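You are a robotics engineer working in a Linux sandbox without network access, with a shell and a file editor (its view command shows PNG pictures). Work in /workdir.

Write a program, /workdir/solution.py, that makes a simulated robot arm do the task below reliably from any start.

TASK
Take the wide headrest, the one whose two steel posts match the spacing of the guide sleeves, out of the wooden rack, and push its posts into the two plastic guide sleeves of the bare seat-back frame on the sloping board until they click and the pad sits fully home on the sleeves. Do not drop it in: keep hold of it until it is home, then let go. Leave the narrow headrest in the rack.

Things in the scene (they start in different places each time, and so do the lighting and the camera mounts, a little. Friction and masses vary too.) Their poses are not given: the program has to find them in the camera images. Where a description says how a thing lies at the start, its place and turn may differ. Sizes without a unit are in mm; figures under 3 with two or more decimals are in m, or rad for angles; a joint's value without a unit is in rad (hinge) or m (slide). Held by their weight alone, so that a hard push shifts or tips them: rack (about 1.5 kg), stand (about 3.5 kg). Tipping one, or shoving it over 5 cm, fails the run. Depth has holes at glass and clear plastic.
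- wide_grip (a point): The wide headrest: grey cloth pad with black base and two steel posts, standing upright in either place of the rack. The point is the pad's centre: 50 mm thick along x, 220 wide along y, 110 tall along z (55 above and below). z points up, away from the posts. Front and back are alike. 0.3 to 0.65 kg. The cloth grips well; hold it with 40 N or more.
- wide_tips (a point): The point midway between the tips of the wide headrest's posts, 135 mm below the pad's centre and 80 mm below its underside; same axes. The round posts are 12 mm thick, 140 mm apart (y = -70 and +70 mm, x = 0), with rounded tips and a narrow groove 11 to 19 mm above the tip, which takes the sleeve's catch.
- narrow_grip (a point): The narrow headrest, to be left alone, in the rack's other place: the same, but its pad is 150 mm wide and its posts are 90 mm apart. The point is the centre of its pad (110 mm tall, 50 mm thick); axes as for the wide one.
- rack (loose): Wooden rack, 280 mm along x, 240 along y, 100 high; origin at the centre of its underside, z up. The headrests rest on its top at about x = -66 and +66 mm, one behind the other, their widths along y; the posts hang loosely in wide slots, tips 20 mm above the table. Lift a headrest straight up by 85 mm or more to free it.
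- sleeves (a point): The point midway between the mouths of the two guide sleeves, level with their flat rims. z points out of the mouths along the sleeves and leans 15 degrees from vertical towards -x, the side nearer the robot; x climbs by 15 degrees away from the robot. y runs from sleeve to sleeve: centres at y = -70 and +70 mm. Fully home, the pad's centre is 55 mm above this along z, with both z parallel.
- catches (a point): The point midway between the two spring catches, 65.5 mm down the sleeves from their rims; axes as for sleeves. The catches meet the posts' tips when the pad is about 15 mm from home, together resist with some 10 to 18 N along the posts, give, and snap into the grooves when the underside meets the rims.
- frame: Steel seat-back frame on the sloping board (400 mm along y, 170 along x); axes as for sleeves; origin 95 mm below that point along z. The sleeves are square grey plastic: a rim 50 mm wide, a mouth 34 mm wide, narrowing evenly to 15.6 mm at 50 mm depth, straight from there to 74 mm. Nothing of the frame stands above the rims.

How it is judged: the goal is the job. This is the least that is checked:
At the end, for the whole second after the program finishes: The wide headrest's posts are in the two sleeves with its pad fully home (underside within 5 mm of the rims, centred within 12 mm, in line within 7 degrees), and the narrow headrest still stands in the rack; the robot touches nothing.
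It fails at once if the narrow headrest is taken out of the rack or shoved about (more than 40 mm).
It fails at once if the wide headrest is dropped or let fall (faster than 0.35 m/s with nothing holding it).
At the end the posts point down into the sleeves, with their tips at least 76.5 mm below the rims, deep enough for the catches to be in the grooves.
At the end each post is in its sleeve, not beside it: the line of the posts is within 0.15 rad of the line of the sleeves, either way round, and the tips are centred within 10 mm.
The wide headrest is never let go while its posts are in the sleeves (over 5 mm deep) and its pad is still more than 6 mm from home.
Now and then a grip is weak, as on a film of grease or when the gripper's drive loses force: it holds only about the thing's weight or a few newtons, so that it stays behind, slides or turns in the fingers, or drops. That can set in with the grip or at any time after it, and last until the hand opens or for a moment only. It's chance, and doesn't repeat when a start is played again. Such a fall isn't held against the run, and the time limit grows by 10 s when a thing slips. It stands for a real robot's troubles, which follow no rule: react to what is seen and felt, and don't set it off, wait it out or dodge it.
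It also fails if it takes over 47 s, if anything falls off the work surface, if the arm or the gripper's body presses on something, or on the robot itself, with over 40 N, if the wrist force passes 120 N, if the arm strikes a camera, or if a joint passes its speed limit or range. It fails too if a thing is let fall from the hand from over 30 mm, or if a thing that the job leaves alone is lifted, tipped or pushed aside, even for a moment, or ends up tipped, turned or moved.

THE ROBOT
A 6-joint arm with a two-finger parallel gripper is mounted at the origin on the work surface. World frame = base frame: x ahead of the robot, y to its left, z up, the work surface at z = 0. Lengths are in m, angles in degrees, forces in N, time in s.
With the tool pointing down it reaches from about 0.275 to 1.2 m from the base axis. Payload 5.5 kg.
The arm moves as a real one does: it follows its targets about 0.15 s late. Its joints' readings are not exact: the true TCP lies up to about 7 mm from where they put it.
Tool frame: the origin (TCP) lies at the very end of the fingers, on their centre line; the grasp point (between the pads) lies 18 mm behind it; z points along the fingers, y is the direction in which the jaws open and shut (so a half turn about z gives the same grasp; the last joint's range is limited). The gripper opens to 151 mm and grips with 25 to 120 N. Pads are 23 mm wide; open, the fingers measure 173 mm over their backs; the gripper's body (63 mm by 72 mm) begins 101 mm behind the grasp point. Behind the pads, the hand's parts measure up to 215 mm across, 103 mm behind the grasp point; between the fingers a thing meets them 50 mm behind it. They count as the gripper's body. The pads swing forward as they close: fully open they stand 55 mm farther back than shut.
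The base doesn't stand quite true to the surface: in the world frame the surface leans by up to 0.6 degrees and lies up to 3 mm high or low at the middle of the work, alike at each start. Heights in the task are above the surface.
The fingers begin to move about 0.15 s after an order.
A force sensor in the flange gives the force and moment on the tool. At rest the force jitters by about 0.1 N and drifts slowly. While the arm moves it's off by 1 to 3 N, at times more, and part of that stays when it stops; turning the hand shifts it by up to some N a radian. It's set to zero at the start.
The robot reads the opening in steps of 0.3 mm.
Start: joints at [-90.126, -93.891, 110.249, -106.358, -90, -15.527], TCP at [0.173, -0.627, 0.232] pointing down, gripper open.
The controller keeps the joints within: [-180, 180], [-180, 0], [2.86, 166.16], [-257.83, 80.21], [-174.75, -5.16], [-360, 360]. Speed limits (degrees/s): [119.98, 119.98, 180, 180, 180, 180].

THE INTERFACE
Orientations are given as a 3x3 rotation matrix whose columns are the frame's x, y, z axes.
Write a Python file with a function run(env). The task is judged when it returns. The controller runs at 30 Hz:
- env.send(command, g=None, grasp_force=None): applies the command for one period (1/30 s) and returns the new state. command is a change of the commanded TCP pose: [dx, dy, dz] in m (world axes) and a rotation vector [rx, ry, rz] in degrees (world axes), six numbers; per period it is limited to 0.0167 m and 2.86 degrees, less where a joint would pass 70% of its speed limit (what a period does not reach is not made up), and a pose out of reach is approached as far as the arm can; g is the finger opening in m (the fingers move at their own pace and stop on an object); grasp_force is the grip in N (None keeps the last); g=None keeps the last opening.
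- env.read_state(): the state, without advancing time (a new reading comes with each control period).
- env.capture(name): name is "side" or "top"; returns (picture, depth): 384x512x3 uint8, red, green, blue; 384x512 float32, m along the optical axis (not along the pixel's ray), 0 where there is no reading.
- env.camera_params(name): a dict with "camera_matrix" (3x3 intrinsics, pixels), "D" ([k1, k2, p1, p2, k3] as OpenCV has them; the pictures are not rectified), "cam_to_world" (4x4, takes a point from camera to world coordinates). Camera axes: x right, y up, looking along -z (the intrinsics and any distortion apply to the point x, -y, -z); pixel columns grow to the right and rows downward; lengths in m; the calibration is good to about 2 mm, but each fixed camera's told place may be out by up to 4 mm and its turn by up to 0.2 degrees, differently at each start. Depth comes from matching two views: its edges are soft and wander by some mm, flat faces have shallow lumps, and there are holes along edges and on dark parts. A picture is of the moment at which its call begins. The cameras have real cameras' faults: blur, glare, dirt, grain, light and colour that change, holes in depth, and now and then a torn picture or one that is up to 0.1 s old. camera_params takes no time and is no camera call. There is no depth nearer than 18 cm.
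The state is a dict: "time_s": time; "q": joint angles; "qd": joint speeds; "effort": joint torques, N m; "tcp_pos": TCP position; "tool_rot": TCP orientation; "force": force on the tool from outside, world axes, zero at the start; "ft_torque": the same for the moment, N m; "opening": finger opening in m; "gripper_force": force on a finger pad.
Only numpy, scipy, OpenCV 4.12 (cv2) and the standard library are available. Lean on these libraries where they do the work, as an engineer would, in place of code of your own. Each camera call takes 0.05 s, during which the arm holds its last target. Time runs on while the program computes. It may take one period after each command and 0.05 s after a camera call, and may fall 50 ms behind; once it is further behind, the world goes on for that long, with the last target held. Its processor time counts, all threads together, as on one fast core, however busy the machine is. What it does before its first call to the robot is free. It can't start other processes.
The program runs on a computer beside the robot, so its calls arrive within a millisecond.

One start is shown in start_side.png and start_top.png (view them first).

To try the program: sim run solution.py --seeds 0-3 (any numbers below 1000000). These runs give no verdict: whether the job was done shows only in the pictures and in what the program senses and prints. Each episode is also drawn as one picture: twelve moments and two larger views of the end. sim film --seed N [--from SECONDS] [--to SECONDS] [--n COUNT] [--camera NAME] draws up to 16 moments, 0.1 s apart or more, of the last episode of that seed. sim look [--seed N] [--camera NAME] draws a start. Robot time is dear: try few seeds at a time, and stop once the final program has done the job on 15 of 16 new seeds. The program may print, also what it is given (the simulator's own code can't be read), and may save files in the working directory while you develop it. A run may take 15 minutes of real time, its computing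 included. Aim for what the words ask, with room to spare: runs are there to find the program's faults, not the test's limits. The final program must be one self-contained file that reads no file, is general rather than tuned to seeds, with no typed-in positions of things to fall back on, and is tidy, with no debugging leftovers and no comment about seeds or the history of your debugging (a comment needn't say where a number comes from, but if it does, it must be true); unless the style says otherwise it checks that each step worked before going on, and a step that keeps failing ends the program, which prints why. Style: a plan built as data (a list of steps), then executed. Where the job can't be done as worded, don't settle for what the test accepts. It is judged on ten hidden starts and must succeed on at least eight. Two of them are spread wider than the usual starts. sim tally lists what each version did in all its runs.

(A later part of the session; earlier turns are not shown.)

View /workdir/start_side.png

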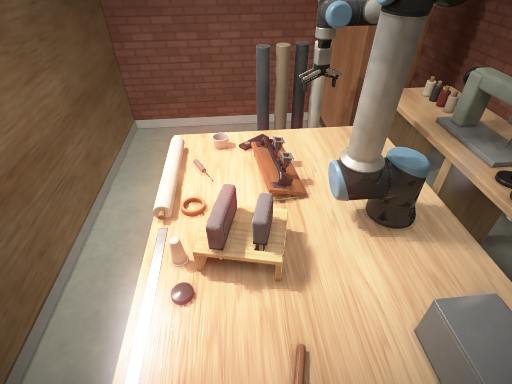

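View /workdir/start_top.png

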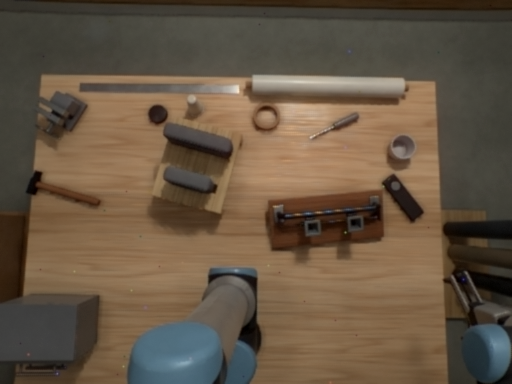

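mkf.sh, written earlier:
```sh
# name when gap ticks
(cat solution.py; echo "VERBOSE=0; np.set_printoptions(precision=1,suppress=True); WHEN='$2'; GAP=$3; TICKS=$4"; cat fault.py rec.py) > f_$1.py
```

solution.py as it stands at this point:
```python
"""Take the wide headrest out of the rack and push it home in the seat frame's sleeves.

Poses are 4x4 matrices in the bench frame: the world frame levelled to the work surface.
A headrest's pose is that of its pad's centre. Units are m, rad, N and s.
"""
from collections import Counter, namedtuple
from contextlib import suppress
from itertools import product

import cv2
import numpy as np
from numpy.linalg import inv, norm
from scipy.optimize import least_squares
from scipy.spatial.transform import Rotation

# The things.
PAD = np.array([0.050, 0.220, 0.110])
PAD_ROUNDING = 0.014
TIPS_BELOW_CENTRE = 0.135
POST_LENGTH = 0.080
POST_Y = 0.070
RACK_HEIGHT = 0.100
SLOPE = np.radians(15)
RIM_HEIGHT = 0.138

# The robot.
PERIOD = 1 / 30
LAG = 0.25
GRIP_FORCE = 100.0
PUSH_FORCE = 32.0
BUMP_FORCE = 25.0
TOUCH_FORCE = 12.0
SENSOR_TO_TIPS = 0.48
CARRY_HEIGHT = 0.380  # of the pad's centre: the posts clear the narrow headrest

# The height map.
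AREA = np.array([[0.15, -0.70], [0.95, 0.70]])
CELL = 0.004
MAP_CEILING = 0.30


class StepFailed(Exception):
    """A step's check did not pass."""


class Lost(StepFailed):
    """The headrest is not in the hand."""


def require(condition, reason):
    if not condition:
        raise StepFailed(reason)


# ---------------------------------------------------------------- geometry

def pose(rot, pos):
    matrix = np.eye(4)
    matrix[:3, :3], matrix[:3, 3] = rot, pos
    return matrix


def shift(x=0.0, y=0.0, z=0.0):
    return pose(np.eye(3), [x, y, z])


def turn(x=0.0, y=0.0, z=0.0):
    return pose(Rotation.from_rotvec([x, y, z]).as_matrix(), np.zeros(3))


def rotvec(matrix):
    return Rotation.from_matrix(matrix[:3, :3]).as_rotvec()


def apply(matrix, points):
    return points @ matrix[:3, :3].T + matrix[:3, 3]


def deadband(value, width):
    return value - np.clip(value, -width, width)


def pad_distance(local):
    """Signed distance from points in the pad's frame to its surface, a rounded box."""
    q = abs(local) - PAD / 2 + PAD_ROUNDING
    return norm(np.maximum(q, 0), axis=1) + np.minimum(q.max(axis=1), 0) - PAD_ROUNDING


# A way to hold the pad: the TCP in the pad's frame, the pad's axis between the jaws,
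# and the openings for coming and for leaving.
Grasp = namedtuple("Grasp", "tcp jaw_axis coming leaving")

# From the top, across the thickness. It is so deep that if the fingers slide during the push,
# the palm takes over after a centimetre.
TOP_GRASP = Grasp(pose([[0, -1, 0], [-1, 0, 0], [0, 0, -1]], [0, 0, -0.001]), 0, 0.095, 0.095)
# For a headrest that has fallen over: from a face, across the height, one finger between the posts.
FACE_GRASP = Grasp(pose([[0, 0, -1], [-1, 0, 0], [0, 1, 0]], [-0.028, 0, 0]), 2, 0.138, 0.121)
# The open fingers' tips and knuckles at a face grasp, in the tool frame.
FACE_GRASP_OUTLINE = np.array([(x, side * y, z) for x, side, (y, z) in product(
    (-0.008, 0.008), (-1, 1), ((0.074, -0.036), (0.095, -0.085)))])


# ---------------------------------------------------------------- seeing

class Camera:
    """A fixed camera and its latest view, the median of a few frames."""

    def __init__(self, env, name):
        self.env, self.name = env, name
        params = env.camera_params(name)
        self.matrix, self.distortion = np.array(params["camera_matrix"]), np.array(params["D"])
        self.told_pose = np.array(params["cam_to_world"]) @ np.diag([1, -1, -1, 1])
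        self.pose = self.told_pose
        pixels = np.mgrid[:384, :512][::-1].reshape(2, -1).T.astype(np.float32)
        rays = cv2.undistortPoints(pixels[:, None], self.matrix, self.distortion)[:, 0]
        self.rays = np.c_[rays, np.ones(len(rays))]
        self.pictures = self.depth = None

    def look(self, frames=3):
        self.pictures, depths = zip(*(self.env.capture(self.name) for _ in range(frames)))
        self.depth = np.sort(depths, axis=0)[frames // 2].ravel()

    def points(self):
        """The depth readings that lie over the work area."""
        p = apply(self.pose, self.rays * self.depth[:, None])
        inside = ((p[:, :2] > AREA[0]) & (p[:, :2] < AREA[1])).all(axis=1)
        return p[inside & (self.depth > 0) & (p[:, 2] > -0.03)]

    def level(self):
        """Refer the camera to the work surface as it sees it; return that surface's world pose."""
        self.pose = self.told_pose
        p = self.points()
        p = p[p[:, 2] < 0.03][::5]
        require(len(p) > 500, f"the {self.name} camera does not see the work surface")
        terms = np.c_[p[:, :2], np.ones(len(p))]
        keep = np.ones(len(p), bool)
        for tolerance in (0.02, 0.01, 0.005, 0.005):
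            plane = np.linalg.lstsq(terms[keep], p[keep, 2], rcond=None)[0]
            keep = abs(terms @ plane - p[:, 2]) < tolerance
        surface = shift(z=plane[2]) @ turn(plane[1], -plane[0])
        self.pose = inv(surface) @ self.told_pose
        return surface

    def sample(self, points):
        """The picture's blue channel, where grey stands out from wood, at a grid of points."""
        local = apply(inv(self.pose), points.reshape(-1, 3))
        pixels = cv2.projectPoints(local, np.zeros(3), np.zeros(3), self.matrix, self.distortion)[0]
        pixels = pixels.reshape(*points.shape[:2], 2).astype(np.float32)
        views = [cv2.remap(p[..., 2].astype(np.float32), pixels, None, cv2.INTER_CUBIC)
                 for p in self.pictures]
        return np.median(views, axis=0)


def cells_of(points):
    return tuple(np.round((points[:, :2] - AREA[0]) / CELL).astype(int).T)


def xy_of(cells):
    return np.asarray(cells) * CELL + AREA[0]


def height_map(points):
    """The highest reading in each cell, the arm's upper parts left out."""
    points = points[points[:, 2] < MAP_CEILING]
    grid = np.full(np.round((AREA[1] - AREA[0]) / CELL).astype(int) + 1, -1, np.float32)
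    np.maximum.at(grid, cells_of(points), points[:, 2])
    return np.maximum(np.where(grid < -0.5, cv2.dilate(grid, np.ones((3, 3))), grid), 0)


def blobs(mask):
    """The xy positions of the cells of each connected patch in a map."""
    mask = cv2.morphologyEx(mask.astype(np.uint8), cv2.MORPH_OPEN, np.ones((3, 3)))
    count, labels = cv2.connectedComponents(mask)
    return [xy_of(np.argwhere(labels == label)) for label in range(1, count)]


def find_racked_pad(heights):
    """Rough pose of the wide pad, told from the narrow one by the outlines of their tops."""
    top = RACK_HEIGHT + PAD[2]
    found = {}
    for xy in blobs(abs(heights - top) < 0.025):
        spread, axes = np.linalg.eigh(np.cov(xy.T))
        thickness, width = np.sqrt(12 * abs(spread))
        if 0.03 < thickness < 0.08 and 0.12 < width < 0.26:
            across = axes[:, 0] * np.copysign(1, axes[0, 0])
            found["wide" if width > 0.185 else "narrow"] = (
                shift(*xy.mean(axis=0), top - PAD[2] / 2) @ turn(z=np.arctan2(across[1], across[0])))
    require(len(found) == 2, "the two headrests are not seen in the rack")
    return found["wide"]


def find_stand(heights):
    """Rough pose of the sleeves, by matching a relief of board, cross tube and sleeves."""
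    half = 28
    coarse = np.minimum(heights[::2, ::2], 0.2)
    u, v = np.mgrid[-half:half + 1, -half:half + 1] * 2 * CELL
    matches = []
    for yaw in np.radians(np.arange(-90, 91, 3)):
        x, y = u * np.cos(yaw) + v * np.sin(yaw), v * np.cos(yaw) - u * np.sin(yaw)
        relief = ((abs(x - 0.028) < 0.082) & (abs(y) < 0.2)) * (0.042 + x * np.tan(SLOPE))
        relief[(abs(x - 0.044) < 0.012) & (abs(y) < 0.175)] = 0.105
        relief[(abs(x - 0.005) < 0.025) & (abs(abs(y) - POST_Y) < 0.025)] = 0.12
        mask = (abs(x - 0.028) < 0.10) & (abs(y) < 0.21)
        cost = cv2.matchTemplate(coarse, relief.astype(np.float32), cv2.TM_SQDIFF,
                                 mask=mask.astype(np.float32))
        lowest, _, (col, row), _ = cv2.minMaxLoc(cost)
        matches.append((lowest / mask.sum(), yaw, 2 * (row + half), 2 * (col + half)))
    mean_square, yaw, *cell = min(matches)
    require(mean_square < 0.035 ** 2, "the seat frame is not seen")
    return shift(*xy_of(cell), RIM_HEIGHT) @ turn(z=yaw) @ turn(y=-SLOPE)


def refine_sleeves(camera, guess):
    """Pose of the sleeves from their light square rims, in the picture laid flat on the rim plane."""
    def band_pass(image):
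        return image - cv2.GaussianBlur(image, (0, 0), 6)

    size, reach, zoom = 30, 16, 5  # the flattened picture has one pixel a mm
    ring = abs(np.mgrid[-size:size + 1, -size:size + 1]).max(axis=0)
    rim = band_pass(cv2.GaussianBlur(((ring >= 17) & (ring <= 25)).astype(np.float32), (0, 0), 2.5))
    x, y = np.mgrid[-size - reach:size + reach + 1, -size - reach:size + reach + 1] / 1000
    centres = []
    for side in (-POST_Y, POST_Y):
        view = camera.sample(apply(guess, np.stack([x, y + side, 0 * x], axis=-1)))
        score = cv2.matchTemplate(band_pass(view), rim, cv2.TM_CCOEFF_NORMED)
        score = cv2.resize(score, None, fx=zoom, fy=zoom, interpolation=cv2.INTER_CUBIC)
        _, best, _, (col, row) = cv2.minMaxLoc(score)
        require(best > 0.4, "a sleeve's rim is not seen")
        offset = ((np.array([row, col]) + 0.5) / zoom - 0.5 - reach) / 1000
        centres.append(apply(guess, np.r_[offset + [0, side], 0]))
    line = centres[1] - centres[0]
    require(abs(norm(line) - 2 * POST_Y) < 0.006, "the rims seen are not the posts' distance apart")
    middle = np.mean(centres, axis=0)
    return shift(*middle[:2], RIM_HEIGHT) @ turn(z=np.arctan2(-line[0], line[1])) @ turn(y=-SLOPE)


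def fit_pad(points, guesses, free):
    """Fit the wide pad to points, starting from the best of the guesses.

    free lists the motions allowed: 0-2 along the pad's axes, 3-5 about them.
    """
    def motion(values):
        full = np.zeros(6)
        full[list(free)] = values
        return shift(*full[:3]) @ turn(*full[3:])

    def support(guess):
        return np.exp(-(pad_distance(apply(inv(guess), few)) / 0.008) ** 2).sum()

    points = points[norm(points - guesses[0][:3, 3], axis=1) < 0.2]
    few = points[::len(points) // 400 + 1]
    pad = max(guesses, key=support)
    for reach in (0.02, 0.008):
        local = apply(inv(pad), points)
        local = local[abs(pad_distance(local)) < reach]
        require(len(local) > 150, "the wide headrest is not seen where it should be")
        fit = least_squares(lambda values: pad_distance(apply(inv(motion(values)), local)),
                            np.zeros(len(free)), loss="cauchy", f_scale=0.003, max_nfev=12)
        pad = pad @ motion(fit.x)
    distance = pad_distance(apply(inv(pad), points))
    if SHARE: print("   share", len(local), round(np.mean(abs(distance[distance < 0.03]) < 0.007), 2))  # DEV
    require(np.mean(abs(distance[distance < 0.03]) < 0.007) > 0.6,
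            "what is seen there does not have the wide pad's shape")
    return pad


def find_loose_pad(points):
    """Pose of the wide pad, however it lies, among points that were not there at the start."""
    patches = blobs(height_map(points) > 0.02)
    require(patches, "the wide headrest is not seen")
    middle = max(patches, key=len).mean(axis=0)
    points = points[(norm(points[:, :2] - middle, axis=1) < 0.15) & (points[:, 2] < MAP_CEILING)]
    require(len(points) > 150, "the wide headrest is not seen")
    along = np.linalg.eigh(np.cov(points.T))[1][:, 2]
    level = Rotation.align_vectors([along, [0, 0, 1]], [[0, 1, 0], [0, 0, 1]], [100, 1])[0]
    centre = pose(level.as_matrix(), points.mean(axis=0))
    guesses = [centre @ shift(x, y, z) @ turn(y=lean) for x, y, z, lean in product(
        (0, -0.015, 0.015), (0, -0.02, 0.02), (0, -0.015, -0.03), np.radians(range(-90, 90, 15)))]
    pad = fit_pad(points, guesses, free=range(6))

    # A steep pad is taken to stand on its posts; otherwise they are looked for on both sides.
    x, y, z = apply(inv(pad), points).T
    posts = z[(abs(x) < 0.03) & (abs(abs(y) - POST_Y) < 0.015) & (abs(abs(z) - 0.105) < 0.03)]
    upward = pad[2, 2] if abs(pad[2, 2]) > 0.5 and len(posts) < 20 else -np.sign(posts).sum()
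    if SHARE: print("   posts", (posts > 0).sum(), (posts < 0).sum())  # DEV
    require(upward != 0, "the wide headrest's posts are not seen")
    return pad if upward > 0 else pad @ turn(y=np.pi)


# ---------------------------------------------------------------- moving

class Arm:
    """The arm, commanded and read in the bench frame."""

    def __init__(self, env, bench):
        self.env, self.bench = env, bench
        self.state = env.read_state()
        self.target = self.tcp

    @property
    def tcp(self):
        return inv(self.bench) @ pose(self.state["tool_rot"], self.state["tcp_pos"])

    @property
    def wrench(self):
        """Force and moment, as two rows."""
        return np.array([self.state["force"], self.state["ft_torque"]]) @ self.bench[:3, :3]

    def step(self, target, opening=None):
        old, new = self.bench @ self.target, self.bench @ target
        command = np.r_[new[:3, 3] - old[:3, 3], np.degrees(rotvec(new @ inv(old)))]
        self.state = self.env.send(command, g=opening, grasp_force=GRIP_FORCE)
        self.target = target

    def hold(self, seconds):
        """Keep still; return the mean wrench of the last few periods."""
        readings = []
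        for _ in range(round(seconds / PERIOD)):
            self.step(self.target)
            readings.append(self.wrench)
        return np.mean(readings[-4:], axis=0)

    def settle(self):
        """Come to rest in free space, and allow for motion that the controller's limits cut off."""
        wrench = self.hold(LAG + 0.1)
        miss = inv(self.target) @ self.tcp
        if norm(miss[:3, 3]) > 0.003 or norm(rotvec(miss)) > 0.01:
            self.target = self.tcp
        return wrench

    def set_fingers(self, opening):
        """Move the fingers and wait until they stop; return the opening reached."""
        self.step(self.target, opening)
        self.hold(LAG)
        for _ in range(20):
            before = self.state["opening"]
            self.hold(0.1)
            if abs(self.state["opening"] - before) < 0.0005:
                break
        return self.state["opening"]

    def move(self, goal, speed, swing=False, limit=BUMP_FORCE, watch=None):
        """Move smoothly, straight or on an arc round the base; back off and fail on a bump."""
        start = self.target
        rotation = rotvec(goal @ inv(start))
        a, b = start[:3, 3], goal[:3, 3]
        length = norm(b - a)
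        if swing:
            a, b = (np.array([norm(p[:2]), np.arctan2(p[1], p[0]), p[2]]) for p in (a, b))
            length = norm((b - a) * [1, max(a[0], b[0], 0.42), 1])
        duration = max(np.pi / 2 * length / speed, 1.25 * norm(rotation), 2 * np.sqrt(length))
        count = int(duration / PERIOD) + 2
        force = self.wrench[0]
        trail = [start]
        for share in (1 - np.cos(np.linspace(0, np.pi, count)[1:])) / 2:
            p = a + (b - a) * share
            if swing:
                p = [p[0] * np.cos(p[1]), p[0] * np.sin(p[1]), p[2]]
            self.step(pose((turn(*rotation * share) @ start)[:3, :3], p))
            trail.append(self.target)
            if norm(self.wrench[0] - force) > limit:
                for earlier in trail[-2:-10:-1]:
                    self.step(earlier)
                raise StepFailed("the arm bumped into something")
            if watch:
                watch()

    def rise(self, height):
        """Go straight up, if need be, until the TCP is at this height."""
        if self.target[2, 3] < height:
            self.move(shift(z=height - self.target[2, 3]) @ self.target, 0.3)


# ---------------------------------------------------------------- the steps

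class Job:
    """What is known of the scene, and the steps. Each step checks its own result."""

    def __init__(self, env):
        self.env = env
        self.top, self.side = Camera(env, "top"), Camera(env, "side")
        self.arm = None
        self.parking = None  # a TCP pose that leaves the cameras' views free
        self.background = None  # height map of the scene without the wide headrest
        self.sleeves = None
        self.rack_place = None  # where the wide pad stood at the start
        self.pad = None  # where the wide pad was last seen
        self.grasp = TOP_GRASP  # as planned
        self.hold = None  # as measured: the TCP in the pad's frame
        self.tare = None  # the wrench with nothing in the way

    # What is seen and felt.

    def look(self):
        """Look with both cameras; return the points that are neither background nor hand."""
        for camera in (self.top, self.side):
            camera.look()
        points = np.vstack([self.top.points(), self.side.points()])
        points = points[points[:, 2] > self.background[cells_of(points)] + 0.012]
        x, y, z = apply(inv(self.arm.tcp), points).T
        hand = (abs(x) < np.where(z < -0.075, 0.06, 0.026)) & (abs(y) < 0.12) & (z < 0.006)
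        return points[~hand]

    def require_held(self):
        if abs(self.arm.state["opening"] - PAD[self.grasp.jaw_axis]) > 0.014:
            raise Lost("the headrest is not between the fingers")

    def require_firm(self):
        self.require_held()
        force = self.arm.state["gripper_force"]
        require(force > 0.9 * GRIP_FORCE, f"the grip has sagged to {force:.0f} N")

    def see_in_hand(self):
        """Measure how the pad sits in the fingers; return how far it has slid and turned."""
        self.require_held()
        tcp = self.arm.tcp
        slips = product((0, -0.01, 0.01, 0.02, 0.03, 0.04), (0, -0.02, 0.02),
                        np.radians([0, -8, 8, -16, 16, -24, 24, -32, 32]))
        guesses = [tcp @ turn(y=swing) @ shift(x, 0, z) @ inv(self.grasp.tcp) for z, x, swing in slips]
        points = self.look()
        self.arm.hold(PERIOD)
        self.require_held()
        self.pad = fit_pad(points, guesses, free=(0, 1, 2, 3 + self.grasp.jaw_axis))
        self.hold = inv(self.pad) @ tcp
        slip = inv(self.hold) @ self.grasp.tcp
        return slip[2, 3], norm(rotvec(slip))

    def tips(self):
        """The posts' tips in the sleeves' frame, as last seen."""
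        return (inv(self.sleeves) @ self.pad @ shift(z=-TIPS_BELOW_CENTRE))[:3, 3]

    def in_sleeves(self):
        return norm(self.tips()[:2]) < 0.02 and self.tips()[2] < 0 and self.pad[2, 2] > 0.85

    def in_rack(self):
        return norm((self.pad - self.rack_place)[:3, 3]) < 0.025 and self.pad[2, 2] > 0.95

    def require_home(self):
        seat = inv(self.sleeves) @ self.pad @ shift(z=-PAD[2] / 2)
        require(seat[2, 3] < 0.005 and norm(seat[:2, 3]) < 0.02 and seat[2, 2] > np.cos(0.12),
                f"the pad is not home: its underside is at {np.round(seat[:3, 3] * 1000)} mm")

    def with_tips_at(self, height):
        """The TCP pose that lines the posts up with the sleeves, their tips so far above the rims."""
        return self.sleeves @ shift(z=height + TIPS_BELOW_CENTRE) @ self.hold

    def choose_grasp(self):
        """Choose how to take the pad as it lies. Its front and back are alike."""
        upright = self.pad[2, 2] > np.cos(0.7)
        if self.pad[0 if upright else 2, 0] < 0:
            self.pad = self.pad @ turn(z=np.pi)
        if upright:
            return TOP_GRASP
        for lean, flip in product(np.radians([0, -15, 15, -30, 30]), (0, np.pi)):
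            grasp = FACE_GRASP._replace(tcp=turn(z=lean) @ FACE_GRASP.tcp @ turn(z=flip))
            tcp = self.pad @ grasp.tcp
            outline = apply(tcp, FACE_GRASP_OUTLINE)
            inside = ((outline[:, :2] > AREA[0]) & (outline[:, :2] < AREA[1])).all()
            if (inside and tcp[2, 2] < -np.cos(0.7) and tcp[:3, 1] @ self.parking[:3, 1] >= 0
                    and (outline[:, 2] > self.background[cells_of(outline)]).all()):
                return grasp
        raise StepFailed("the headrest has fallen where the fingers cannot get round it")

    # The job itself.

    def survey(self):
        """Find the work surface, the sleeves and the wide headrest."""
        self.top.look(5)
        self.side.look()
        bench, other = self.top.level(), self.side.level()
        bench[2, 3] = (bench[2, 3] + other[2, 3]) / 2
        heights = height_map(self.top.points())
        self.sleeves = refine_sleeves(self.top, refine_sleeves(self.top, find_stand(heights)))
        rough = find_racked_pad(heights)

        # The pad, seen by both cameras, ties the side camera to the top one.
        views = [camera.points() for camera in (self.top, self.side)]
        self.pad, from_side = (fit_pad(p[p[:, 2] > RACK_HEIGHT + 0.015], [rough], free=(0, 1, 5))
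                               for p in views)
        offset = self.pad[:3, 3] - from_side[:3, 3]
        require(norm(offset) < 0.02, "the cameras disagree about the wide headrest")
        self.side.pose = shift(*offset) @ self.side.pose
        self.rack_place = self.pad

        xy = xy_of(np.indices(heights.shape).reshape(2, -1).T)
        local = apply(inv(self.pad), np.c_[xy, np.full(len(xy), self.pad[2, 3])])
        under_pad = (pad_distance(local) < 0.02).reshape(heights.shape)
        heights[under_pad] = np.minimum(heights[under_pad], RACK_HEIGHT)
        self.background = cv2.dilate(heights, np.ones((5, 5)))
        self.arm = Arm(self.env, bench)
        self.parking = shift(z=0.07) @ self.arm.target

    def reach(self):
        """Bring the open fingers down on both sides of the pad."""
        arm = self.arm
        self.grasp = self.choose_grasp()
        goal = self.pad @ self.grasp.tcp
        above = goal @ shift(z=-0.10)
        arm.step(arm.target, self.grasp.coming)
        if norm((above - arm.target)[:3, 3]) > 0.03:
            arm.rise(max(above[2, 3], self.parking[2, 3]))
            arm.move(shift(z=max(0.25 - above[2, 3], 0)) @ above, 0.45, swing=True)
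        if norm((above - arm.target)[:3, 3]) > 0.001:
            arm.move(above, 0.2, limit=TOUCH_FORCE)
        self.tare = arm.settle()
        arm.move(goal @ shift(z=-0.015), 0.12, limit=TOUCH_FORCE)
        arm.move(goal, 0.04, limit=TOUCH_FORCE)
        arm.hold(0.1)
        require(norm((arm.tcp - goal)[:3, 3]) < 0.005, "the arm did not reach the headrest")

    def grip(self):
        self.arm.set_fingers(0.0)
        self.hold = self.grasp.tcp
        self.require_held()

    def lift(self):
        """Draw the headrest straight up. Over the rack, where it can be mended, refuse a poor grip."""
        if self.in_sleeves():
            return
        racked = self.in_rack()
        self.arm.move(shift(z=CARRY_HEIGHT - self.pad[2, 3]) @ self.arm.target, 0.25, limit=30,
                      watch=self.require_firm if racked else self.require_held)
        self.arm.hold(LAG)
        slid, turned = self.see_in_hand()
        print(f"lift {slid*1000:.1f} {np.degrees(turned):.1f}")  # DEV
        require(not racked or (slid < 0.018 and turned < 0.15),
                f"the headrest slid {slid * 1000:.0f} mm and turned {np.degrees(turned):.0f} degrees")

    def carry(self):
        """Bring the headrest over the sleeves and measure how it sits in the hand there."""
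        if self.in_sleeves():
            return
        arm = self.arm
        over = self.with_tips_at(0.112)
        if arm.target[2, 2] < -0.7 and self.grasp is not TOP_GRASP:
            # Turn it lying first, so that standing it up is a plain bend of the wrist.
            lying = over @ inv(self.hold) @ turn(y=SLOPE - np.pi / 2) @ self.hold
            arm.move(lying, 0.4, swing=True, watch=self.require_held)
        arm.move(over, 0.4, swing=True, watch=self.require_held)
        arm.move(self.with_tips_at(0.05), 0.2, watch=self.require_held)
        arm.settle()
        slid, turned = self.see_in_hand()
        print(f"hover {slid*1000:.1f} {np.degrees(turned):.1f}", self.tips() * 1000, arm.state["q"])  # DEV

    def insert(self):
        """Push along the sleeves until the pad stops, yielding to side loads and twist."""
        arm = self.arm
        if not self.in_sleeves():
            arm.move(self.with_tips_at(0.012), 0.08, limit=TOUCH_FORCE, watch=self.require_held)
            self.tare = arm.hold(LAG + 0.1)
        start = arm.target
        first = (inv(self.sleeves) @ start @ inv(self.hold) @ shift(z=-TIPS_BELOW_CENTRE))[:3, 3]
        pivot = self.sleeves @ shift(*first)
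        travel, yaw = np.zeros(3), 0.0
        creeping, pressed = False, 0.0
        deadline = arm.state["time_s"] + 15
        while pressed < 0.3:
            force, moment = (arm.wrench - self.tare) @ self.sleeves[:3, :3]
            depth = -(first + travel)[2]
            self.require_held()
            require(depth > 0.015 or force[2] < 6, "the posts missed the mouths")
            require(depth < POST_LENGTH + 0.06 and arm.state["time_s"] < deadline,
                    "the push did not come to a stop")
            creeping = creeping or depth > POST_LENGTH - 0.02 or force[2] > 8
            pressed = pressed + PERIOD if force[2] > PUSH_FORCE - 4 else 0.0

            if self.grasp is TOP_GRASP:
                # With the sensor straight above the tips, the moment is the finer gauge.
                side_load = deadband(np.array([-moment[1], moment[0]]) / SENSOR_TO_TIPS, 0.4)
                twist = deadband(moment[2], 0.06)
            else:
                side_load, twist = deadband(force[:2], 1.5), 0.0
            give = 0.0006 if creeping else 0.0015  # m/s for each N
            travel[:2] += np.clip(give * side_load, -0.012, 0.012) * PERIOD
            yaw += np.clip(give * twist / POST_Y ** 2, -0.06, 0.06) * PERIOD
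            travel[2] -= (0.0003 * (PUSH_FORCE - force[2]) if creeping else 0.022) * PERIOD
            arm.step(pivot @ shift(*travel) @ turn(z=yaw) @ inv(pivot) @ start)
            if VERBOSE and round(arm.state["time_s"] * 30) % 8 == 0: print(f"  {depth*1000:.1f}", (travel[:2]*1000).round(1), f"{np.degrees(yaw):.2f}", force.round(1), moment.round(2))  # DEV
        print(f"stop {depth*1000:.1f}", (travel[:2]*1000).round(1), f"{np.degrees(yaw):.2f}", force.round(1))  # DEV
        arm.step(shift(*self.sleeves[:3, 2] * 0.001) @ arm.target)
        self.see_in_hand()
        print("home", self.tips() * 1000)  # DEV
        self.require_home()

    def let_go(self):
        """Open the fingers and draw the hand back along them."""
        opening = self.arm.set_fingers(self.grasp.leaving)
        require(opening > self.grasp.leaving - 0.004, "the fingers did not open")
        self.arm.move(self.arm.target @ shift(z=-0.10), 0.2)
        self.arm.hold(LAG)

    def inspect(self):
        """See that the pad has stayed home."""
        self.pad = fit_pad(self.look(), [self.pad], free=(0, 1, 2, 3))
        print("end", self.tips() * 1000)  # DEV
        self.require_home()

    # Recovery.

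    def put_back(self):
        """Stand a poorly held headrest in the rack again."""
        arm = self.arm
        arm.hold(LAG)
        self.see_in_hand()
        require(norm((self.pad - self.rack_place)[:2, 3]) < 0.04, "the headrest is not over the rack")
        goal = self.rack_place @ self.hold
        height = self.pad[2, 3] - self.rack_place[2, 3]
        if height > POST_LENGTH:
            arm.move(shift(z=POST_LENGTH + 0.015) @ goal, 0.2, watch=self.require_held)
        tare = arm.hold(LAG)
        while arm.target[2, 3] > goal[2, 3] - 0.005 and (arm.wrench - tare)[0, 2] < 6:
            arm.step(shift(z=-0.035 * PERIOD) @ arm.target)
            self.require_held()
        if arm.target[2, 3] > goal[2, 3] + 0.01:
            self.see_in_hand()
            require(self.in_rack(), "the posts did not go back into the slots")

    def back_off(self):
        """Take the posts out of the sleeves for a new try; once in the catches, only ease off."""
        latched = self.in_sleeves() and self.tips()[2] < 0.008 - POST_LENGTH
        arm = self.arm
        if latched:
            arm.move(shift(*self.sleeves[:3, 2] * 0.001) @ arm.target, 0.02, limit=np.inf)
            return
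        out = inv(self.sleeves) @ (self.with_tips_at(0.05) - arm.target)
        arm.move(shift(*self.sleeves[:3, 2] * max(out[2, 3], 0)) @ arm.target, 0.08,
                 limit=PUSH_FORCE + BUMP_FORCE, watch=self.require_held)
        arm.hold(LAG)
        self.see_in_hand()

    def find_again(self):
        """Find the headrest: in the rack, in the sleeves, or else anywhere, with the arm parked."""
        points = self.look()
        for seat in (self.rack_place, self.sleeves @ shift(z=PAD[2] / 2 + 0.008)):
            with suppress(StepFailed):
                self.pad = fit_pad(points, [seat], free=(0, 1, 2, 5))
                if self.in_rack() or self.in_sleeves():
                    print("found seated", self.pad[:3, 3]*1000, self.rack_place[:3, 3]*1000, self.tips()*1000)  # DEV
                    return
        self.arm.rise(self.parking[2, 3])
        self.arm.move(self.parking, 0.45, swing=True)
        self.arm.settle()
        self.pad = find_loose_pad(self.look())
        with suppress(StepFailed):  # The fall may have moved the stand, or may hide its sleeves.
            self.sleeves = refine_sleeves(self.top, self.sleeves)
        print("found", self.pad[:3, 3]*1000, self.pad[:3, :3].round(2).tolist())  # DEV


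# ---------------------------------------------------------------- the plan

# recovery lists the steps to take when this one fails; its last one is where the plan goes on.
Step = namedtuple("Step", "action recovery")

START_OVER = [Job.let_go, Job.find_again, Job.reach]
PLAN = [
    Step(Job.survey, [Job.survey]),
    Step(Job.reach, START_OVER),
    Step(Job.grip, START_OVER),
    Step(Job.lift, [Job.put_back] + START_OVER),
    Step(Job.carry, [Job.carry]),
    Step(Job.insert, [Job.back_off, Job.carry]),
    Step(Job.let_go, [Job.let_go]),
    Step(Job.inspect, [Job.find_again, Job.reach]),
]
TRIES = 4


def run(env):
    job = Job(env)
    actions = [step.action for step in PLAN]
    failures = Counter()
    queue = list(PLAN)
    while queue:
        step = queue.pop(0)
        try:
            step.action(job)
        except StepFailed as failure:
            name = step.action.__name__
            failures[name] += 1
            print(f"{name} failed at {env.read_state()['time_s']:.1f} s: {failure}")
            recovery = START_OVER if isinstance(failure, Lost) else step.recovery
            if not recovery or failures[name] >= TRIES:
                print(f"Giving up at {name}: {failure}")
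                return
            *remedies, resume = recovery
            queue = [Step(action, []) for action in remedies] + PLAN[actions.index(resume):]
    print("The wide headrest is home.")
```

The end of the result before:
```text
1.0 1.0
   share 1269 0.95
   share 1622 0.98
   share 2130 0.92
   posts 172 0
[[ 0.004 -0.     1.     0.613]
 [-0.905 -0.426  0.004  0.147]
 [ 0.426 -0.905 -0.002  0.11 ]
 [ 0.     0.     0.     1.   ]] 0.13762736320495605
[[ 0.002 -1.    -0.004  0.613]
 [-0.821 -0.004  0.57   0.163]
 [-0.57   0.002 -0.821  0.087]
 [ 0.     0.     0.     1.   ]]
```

```bash
cd /workdir; sh mkf.sh carry 'lat>0.22' 0.056 12; sim run f_carry.py --seeds 14
```

```text
seed 14: ran (27.22 s, 0.49 s of it while the program computed)
  peaks (forces smoothed over 0.04 s; joint_speed as a share of its limit): {'wrist_N': 36.25, 'joint_speed': 0.41}
  printed:
       share 1247 0.94
       share 1620 0.98
       share 2185 0.98
    lift 2.0 1.1
    FAULT at 11.46
    carry failed at 12.2 s: the headrest is not between the fingers
       share 2931 0.94
       posts 5 51
    found [478.2  86.6  24.2] [[0.0, -0.91, 0.41], [0.01, -0.41, -0.91], [1.0, 0.01, 0.01]]
    lift failed at 25.2 s: the arm bumped into something
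       share 1183 0.91
    put_back failed at 25.8 s: the headrest is not over the rack
    Giving up at put_back: the headrest is not over the rack
    /workdir/data/r_212764479.pkl
seed 14 drawn, picture: /workdir/pics/film_27_14.png
1 run
```

```bash
cd /workdir; sim film --seed 14 --from 21 --to 26 --n 6 --camera side; python3 - <<'E'
import pickle,numpy as np
np.set_printoptions(precision=3,suppress=True,linewidth=200)
r=pickle.load(open('data/r_212764479.pkl','rb'))
for l in r['log'][::2]:
  s=l[2]
  if s['time_s']>22.3: print(round(s['time_s'],2),s['tcp_pos'],s['force'].round(1),round(s['opening'],4),round(s['gripper_force']))
E
```

View /workdir/pics/film_27_14.png

```text
picture: /workdir/pics/part_0_14.png
22.34 [0.46  0.079 0.092] [0.1 0.5 0.5] 0.1379 0
22.41 [0.46  0.079 0.092] [-0.   1.4  0.6] 0.1379 0
22.48 [0.46  0.079 0.092] [-0.2  1.6  0.1] 0.1379 0
22.54 [0.46  0.079 0.092] [ 0.1  1.3 -0. ] 0.1379 0
22.61 [0.46  0.079 0.091] [0.2 0.7 0.2] 0.1379 0
22.68 [0.461 0.079 0.091] [0.1 1.2 0.6] 0.1379 0
22.74 [0.461 0.079 0.089] [0.1 1.3 0.4] 0.1379 0
22.81 [0.462 0.08  0.087] [-0.1  1.3  0.6] 0.1379 0
22.88 [0.463 0.08  0.083] [0.1 0.9 0.2] 0.1379 0
22.94 [0.464 0.081 0.078] [-0.2  0.7  0.7] 0.1379 0
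23.01 [0.465 0.081 0.073] [0.4 1.3 0.7] 0.1379 0
23.07 [0.467 0.082 0.066] [-1.2  1.5 -0.5] 0.1379 0
23.14 [0.469 0.082 0.059] [-0.9  1.6 -0.2] 0.1379 0
23.21 [0.471 0.083 0.052] [-0.8  1.8 -0.5] 0.1379 0
23.27 [0.472 0.084 0.044] [-1.2  1.1 -0.1] 0.1379 0
23.34 [0.474 0.085 0.037] [-0.3  0.5 -0.1] 0.1379 0
23.41 [0.476 0.086 0.031] [-0.2  0.3 -0. ] 0.1379 0
23.48 [0.477 0.086 0.025] [-0.2  1.4 -0.1] 0.1379 0
23.54 [0.479 0.087 0.02 ] [0.2 1.  0.2] 0.1379 0
23.61 [0.479 0.087 0.015] [ 0.5  1.  -0.7] 0.1379 0
23.68 [0.48  0.087 0.013] [ 0.4  1.5 -0.6] 0.1379 0
23.74 [0.481 0.088 0.011] [ 0.1  0.8 -0.6] 0.1379 0
23.81 [0.481 0.088 0.01 ] [-0.7  0.9 -0.3] 0.1379 0
23.88 [0.481 0.088 0.009] [-0.9  0.6  0.7] 0.1379 0
23.94 [0.482 0.088 0.007] [-0.1  0.6 -0. ] 0.1379 0
24.01 [0.482 0.088 0.005] [-0.3  1.  -0.1] 0.1379 0
24.07 [0.483 0.089 0.003] [0.2 1.7 0.3] 0.1379 0
24.14 [0.483 0.089 0.   ] [-0.2  1.8 -0.9] 0.1379 0
24.21 [ 0.484  0.089 -0.002] [-0.2  1.4 -1. ] 0.1379 0
24.27 [ 0.484  0.089 -0.003] [-0.1  1.1 -0.6] 0.1379 0
24.34 [ 0.484  0.089 -0.004] [-0.8  1.   0.2] 0.1379 0
24.41 [ 0.485  0.089 -0.005] [-0.6  0.9 -0.1] 0.1379 0
24.48 [ 0.485  0.089 -0.005] [-0.3  1.2  0.2] 0.1379 0
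24.54 [ 0.485  0.089 -0.005] [-0.1  1.3 -0.1] 0.1322 0
24.61 [ 0.485  0.089 -0.005] [ 0.1 -4.5  3.5] 0.1216 2
24.68 [ 0.485  0.089 -0.005] [ 0.9 -2.4  1.4] 0.1104 1
24.74 [ 0.486  0.089 -0.004] [-10.3   0.3  26.3] 0.1082 121
24.81 [ 0.486  0.089 -0.004] [-10.1   0.5  25.2] 0.1082 121
24.88 [ 0.486  0.089 -0.004] [-9.9  0.6 25.4] 0.1082 121
24.94 [ 0.486  0.089 -0.004] [-4.1  1.  16.7] 0.1082 126
25.01 [ 0.485  0.089 -0.004] [ 1.3  1.6 -2.1] 0.1082 135
25.07 [ 0.484  0.089 -0.003] [ 0.   1.5 -4.6] 0.1082 135
25.14 [ 0.484  0.089 -0.001] [ 0.1  0.9 -2.4] 0.1082 135
25.21 [ 0.485  0.089 -0.002] [-0.6  1.  -3.4] 0.1082 135
25.27 [ 0.484  0.089 -0.003] [ 0.3  1.3 -3.8] 0.1082 135
25.34 [ 0.485  0.089 -0.004] [-8.7  1.3 19.2] 0.1082 136
25.41 [ 0.485  0.089 -0.004] [-12.5   1.5  27.5] 0.1082 136
25.48 [ 0.486  0.089 -0.004] [-13.8   1.6  30.5] 0.1082 136
25.84 [ 0.486  0.089 -0.004] [-15.7   2.3  32.5] 0.1082 136
```

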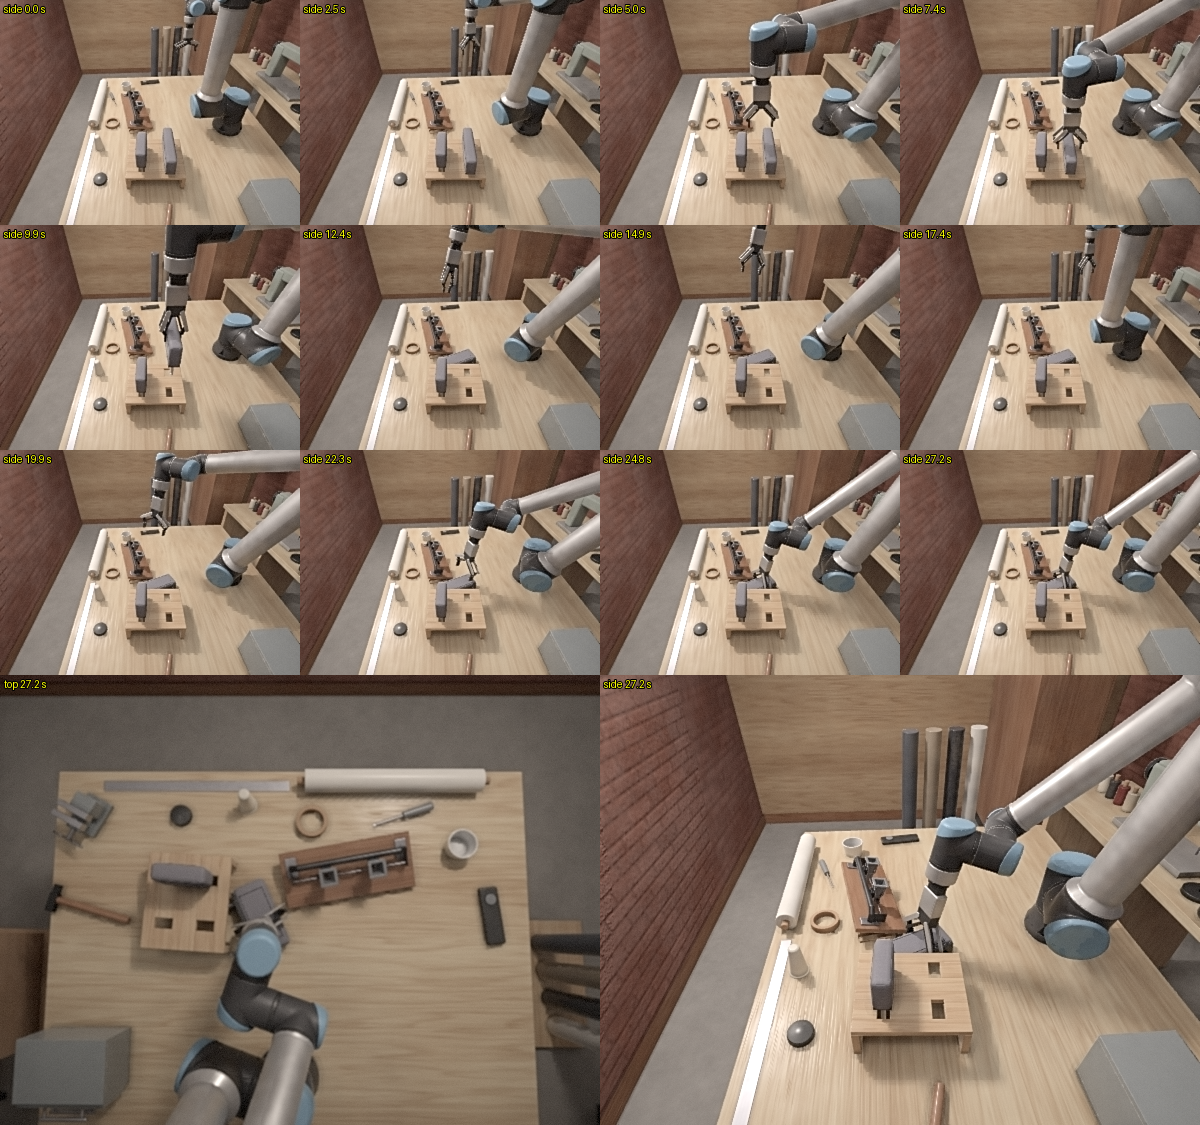

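```bash
cd /workdir; python3 - <<'E'
s=open('solution.py').read()
def rep(a,b):
    global s
    assert s.count(a)==1,(s.count(a),a); s=s.replace(a,b)
rep('''def require(condition, reason):
    if not condition:
        raise StepFailed(reason)
''','''class PoorGrip(StepFailed):
    """The headrest is held too badly to be carried away from the rack."""


def require(condition, reason, failure=StepFailed):
    if not condition:
        raise failure(reason)
''')
rep('''        if abs(self.arm.state["opening"] - PAD[self.grasp.jaw_axis]) > 0.014:
            raise Lost("the headrest is not between the fingers")
''','''        require(abs(self.arm.state["opening"] - PAD[self.grasp.jaw_axis]) < 0.014,
                "the headrest is not between the fingers", Lost)
''')
rep('''sagged to {force:.0f} N")''','''sagged to {force:.0f} N", PoorGrip)''')
rep('''{np.degrees(turned):.0f} degrees")''','''{np.degrees(turned):.0f} degrees",
                PoorGrip)''')
rep('''        self.target = self.tcp

    @property
    def tcp''','''        self.target = self.tcp
        self.tare = self.wrench  # as read when last at rest in free space

    @property
    def tcp''')
rep('''        wrench = self.hold(LAG + 0.1)
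''','''        self.tare = self.hold(LAG + 0.1)
''')
rep('''        return wrench

''','''
''')
rep('''if norm(self.wrench[0] - force) > limit:''','''if min(norm(self.wrench[0] - force), norm(self.wrench[0] - self.tare[0])) > limit:''')
rep('''        self.tare = None  # the wrench with nothing in the way
''','')
rep("self.tare = arm.settle()","arm.settle()")
rep("            self.tare = arm.hold(LAG + 0.1)\n        start","            arm.settle()\n        start")
rep("(arm.wrench - self.tare) @","(arm.wrench - arm.tare) @")
rep('''        self.arm.move(shift(z=CARRY_HEIGHT - self.pad[2, 3]) @ self.arm.target, 0.25, limit=30,
                      watch=self.require_firm if racked else self.require_held)
''','''        rise = CARRY_HEIGHT - (self.arm.target @ inv(self.hold))[2, 3]
        self.arm.move(shift(z=rise) @ self.arm.target, 0.25,
                      watch=self.require_firm if racked else self.require_held)
''')
rep("Step(Job.lift, [Job.put_back] + START_OVER),","Step(Job.lift, [Job.lift]),")
rep('''TRIES = 4
''','''# Trouble with the grip is met in the same way at whatever step it shows.
GRIP_RECOVERY = {Lost: START_OVER, PoorGrip: [Job.put_back] + START_OVER}
TRIES = 4
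''')
rep("START_OVER if isinstance(failure, Lost) else step.recovery","GRIP_RECOVERY.get(type(failure), step.recovery)")
open('solution.py','w').write(s)
E
sh mkf.sh carry 'lat>0.22' 0.056 12; sim run f_carry.py --seeds 14
```

```text
seed 14: stopped at 46.04 s: the program stopped with an error, or used up its computing time (46.04 s, 0.51 s of it while the program computed)
  peaks (forces smoothed over 0.04 s; joint_speed as a share of its limit): {'wrist_N': 29.25, 'joint_speed': 0.52}
  printed:
    Traceback (most recent call last):
      File "/workdir/f_carry.py", line 731, in run
        pickle.dump(dict(log=r.log,caps=r.caps,p=r.p,dbg=globals().get('DBG')),open(f,'wb'))
        ~~~~~~~~~~~^^^^^^^^^^^^^^^^^^^^^^^^^^^^^^^^^^^^^^^^^^^^^^^^^^^^^^^^^^^^^^^^^^^^^^^^^
    OSError: [Errno 27] File too large
       share 1269 0.95
       share 1622 0.98
       share 2176 0.98
    lift 2.1 1.1
    FAULT at 11.45
    carry failed at 12.2 s: the headrest is not between the fingers
       share 3399 0.96
       posts 1 71
    found [334.  122.2  24.2] [[0.0, -0.95, 0.3], [0.03, 0.3, 0.95], [-1.0, 0.0, 0.03]]
    reach failed at 17.5 s: the headrest has fallen where the fingers cannot get round it
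       share 3404 0.97
       posts 0 69
    found [332.4 122.7  24.2] [[0.0, -0.96, 0.29], [0.02, 0.29, 0.96], [-1.0, 0.0, 0.02]]
       share 3364 0.96
    lift 1.2 0.9
       share 1214 0.98
    hover -3.1 0.7 [ 6.6  8.9 45.5] [ -24.2  -56.5   73.7  -33.3 -109.4  -99.5]
      -6.9 [0. 0.] 0.00 [ 0.3 -0.2  0.1] [ 0.  0. -0.]
      -1.0 [0. 0.] 0.00 [-0.2 -0.6 -0.1] [ 0. -0.  0.]
      4.9 [0. 0.] 0.00 [-0.3 -0.   0.6] [-0.  0. -0.]
      10.7 [0. 0.] 0.00 [-0.8  0.3 -0.1] [ 0. -0.  0.]
      16.6 [0. 0.] 0.00 [ 0.2 -0.3  0.4] [0. 0. 0.]
      22.5 [0. 0.] 0.00 [-0.2 -0.1 -0.1] [ 0.  0. -0.]
      28.3 [0. 0.] 0.00 [ 0.4 -0.2 -0. ] [ 0.  0. -0.]
      34.2 [0. 0.] 0.00 [-0.3 -0.2  0.3] [ 0.  0. -0.]
      40.1 [0. 0.] 0.00 [-0.4 -0.5  0.3] [-0. -0. -0.]
      45.9 [0. 0.] 0.00 [-0.2 -0.1 -0. ] [ 0. -0. -0.]
      51.8 [0. 0.] 0.00 [ 0.7 -0.6  0.5] [ 0.   0.1 -0. ]
      57.7 [0.9 0. ] 0.00 [3.7 0.4 1.3] [ 0.1 -0.1 -0.1]
      61.9 [1. 0.] 0.00 [ 0.4 -0.1 -0.2] [-0.  -0.1 -0. ]
      64.5 [1. 0.] 0.00 [0.3 0.1 0.7] [ 0.1  0.2 -0.2]
      66.8 [1.  0.2] 0.00 [1.2 4.8 4.6] [ 0.8  1.5 -1.9]
      68.8 [1.  0.4] 0.00 [1.2 0.7 9.9] [ 1.3  3.2 -0.4]
      70.7 [1.  0.4] 0.00 [ 1.3 -0.8  6.5] [ 0.9  2.  -0.1]
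      72.9 [1.  0.4] 0.00 [ 0.4 -1.1  4. ] [0.4 1.2 0.1]
      75.2 [1.  0.4] 0.00 [ 0.6 -0.9  2.5] [0.1 0.8 0.1]
      77.7 [1.  0.3] 0.00 [ 0.8 -4.9 -1.2] [-0.4 -0.5  1.4]
      79.6 [1.1 0.1] 0.00 [ 1.7 -1.  21.1] [-0.   7.2 -0.1]
      80.0 [1.1 0.1] 0.00 [ 1.  -0.1 31.2] [ 0.4 10.7 -0.3]
    stop 80.0 [1.1 0.1] 0.00 [ 0.6 -0.1 32.7]
       share 1103 0.98
    home [  0.5   1.7 -78.6]
       share 820 0.97
    end [  2.1   3.1 -84.1]
    The wide headrest is home.
    /workdir/data/r_213746695.pkl
seed 14 drawn, picture: /workdir/pics/film_28_14.png
1 run
```

View /workdir/pics/film_28_14.png

```bash
cd /workdir; rm data/r_213746695.pkl; sim film --seed 14 --from 39 --to 46 --n 4 --camera side
```

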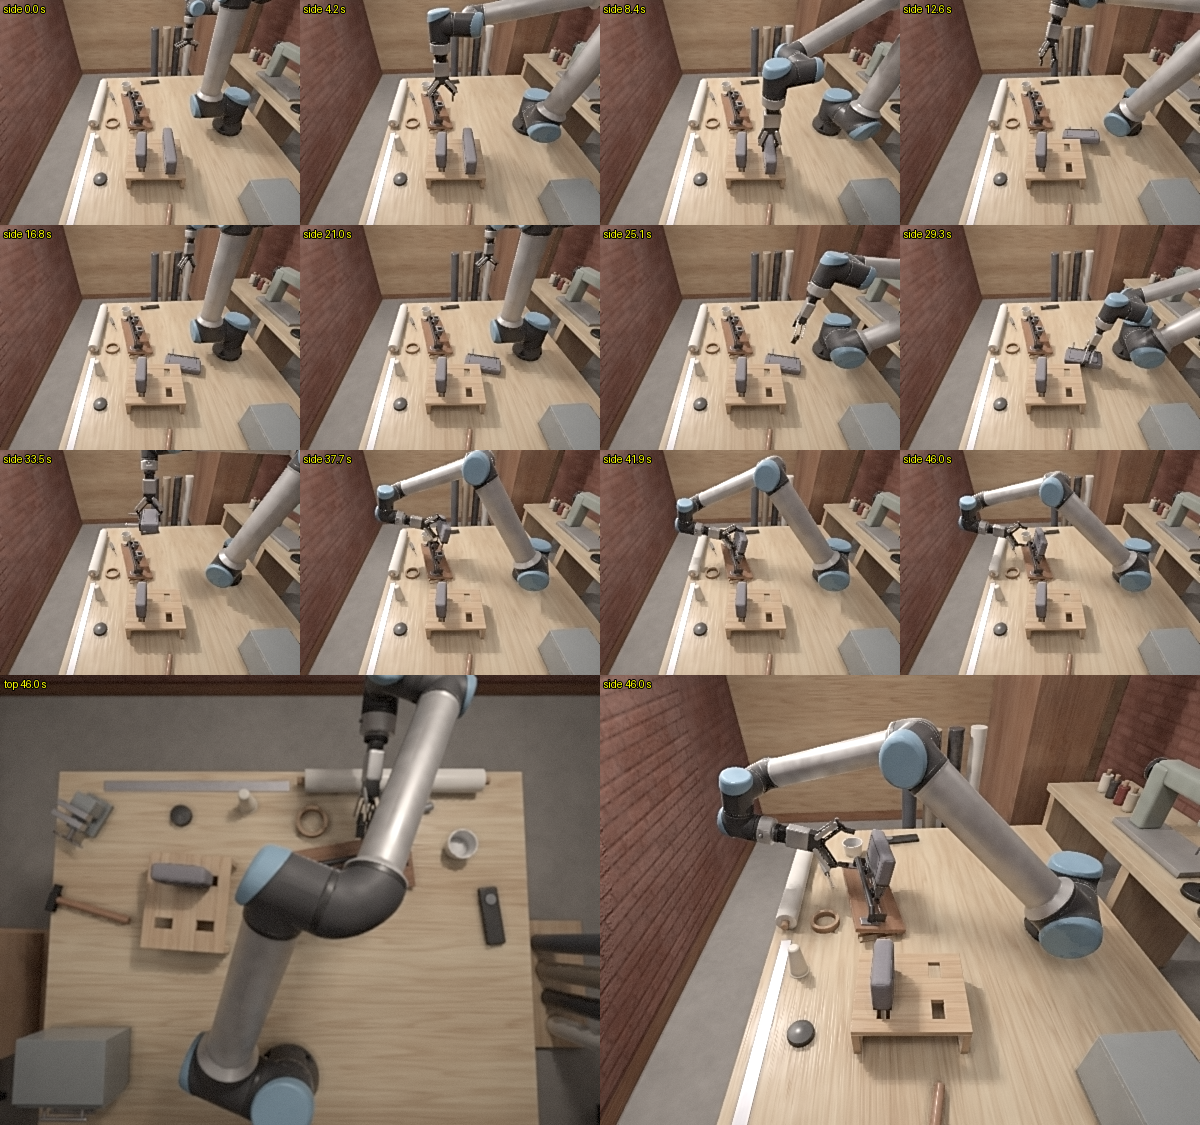

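```text
picture: /workdir/pics/part_1_14.png
```

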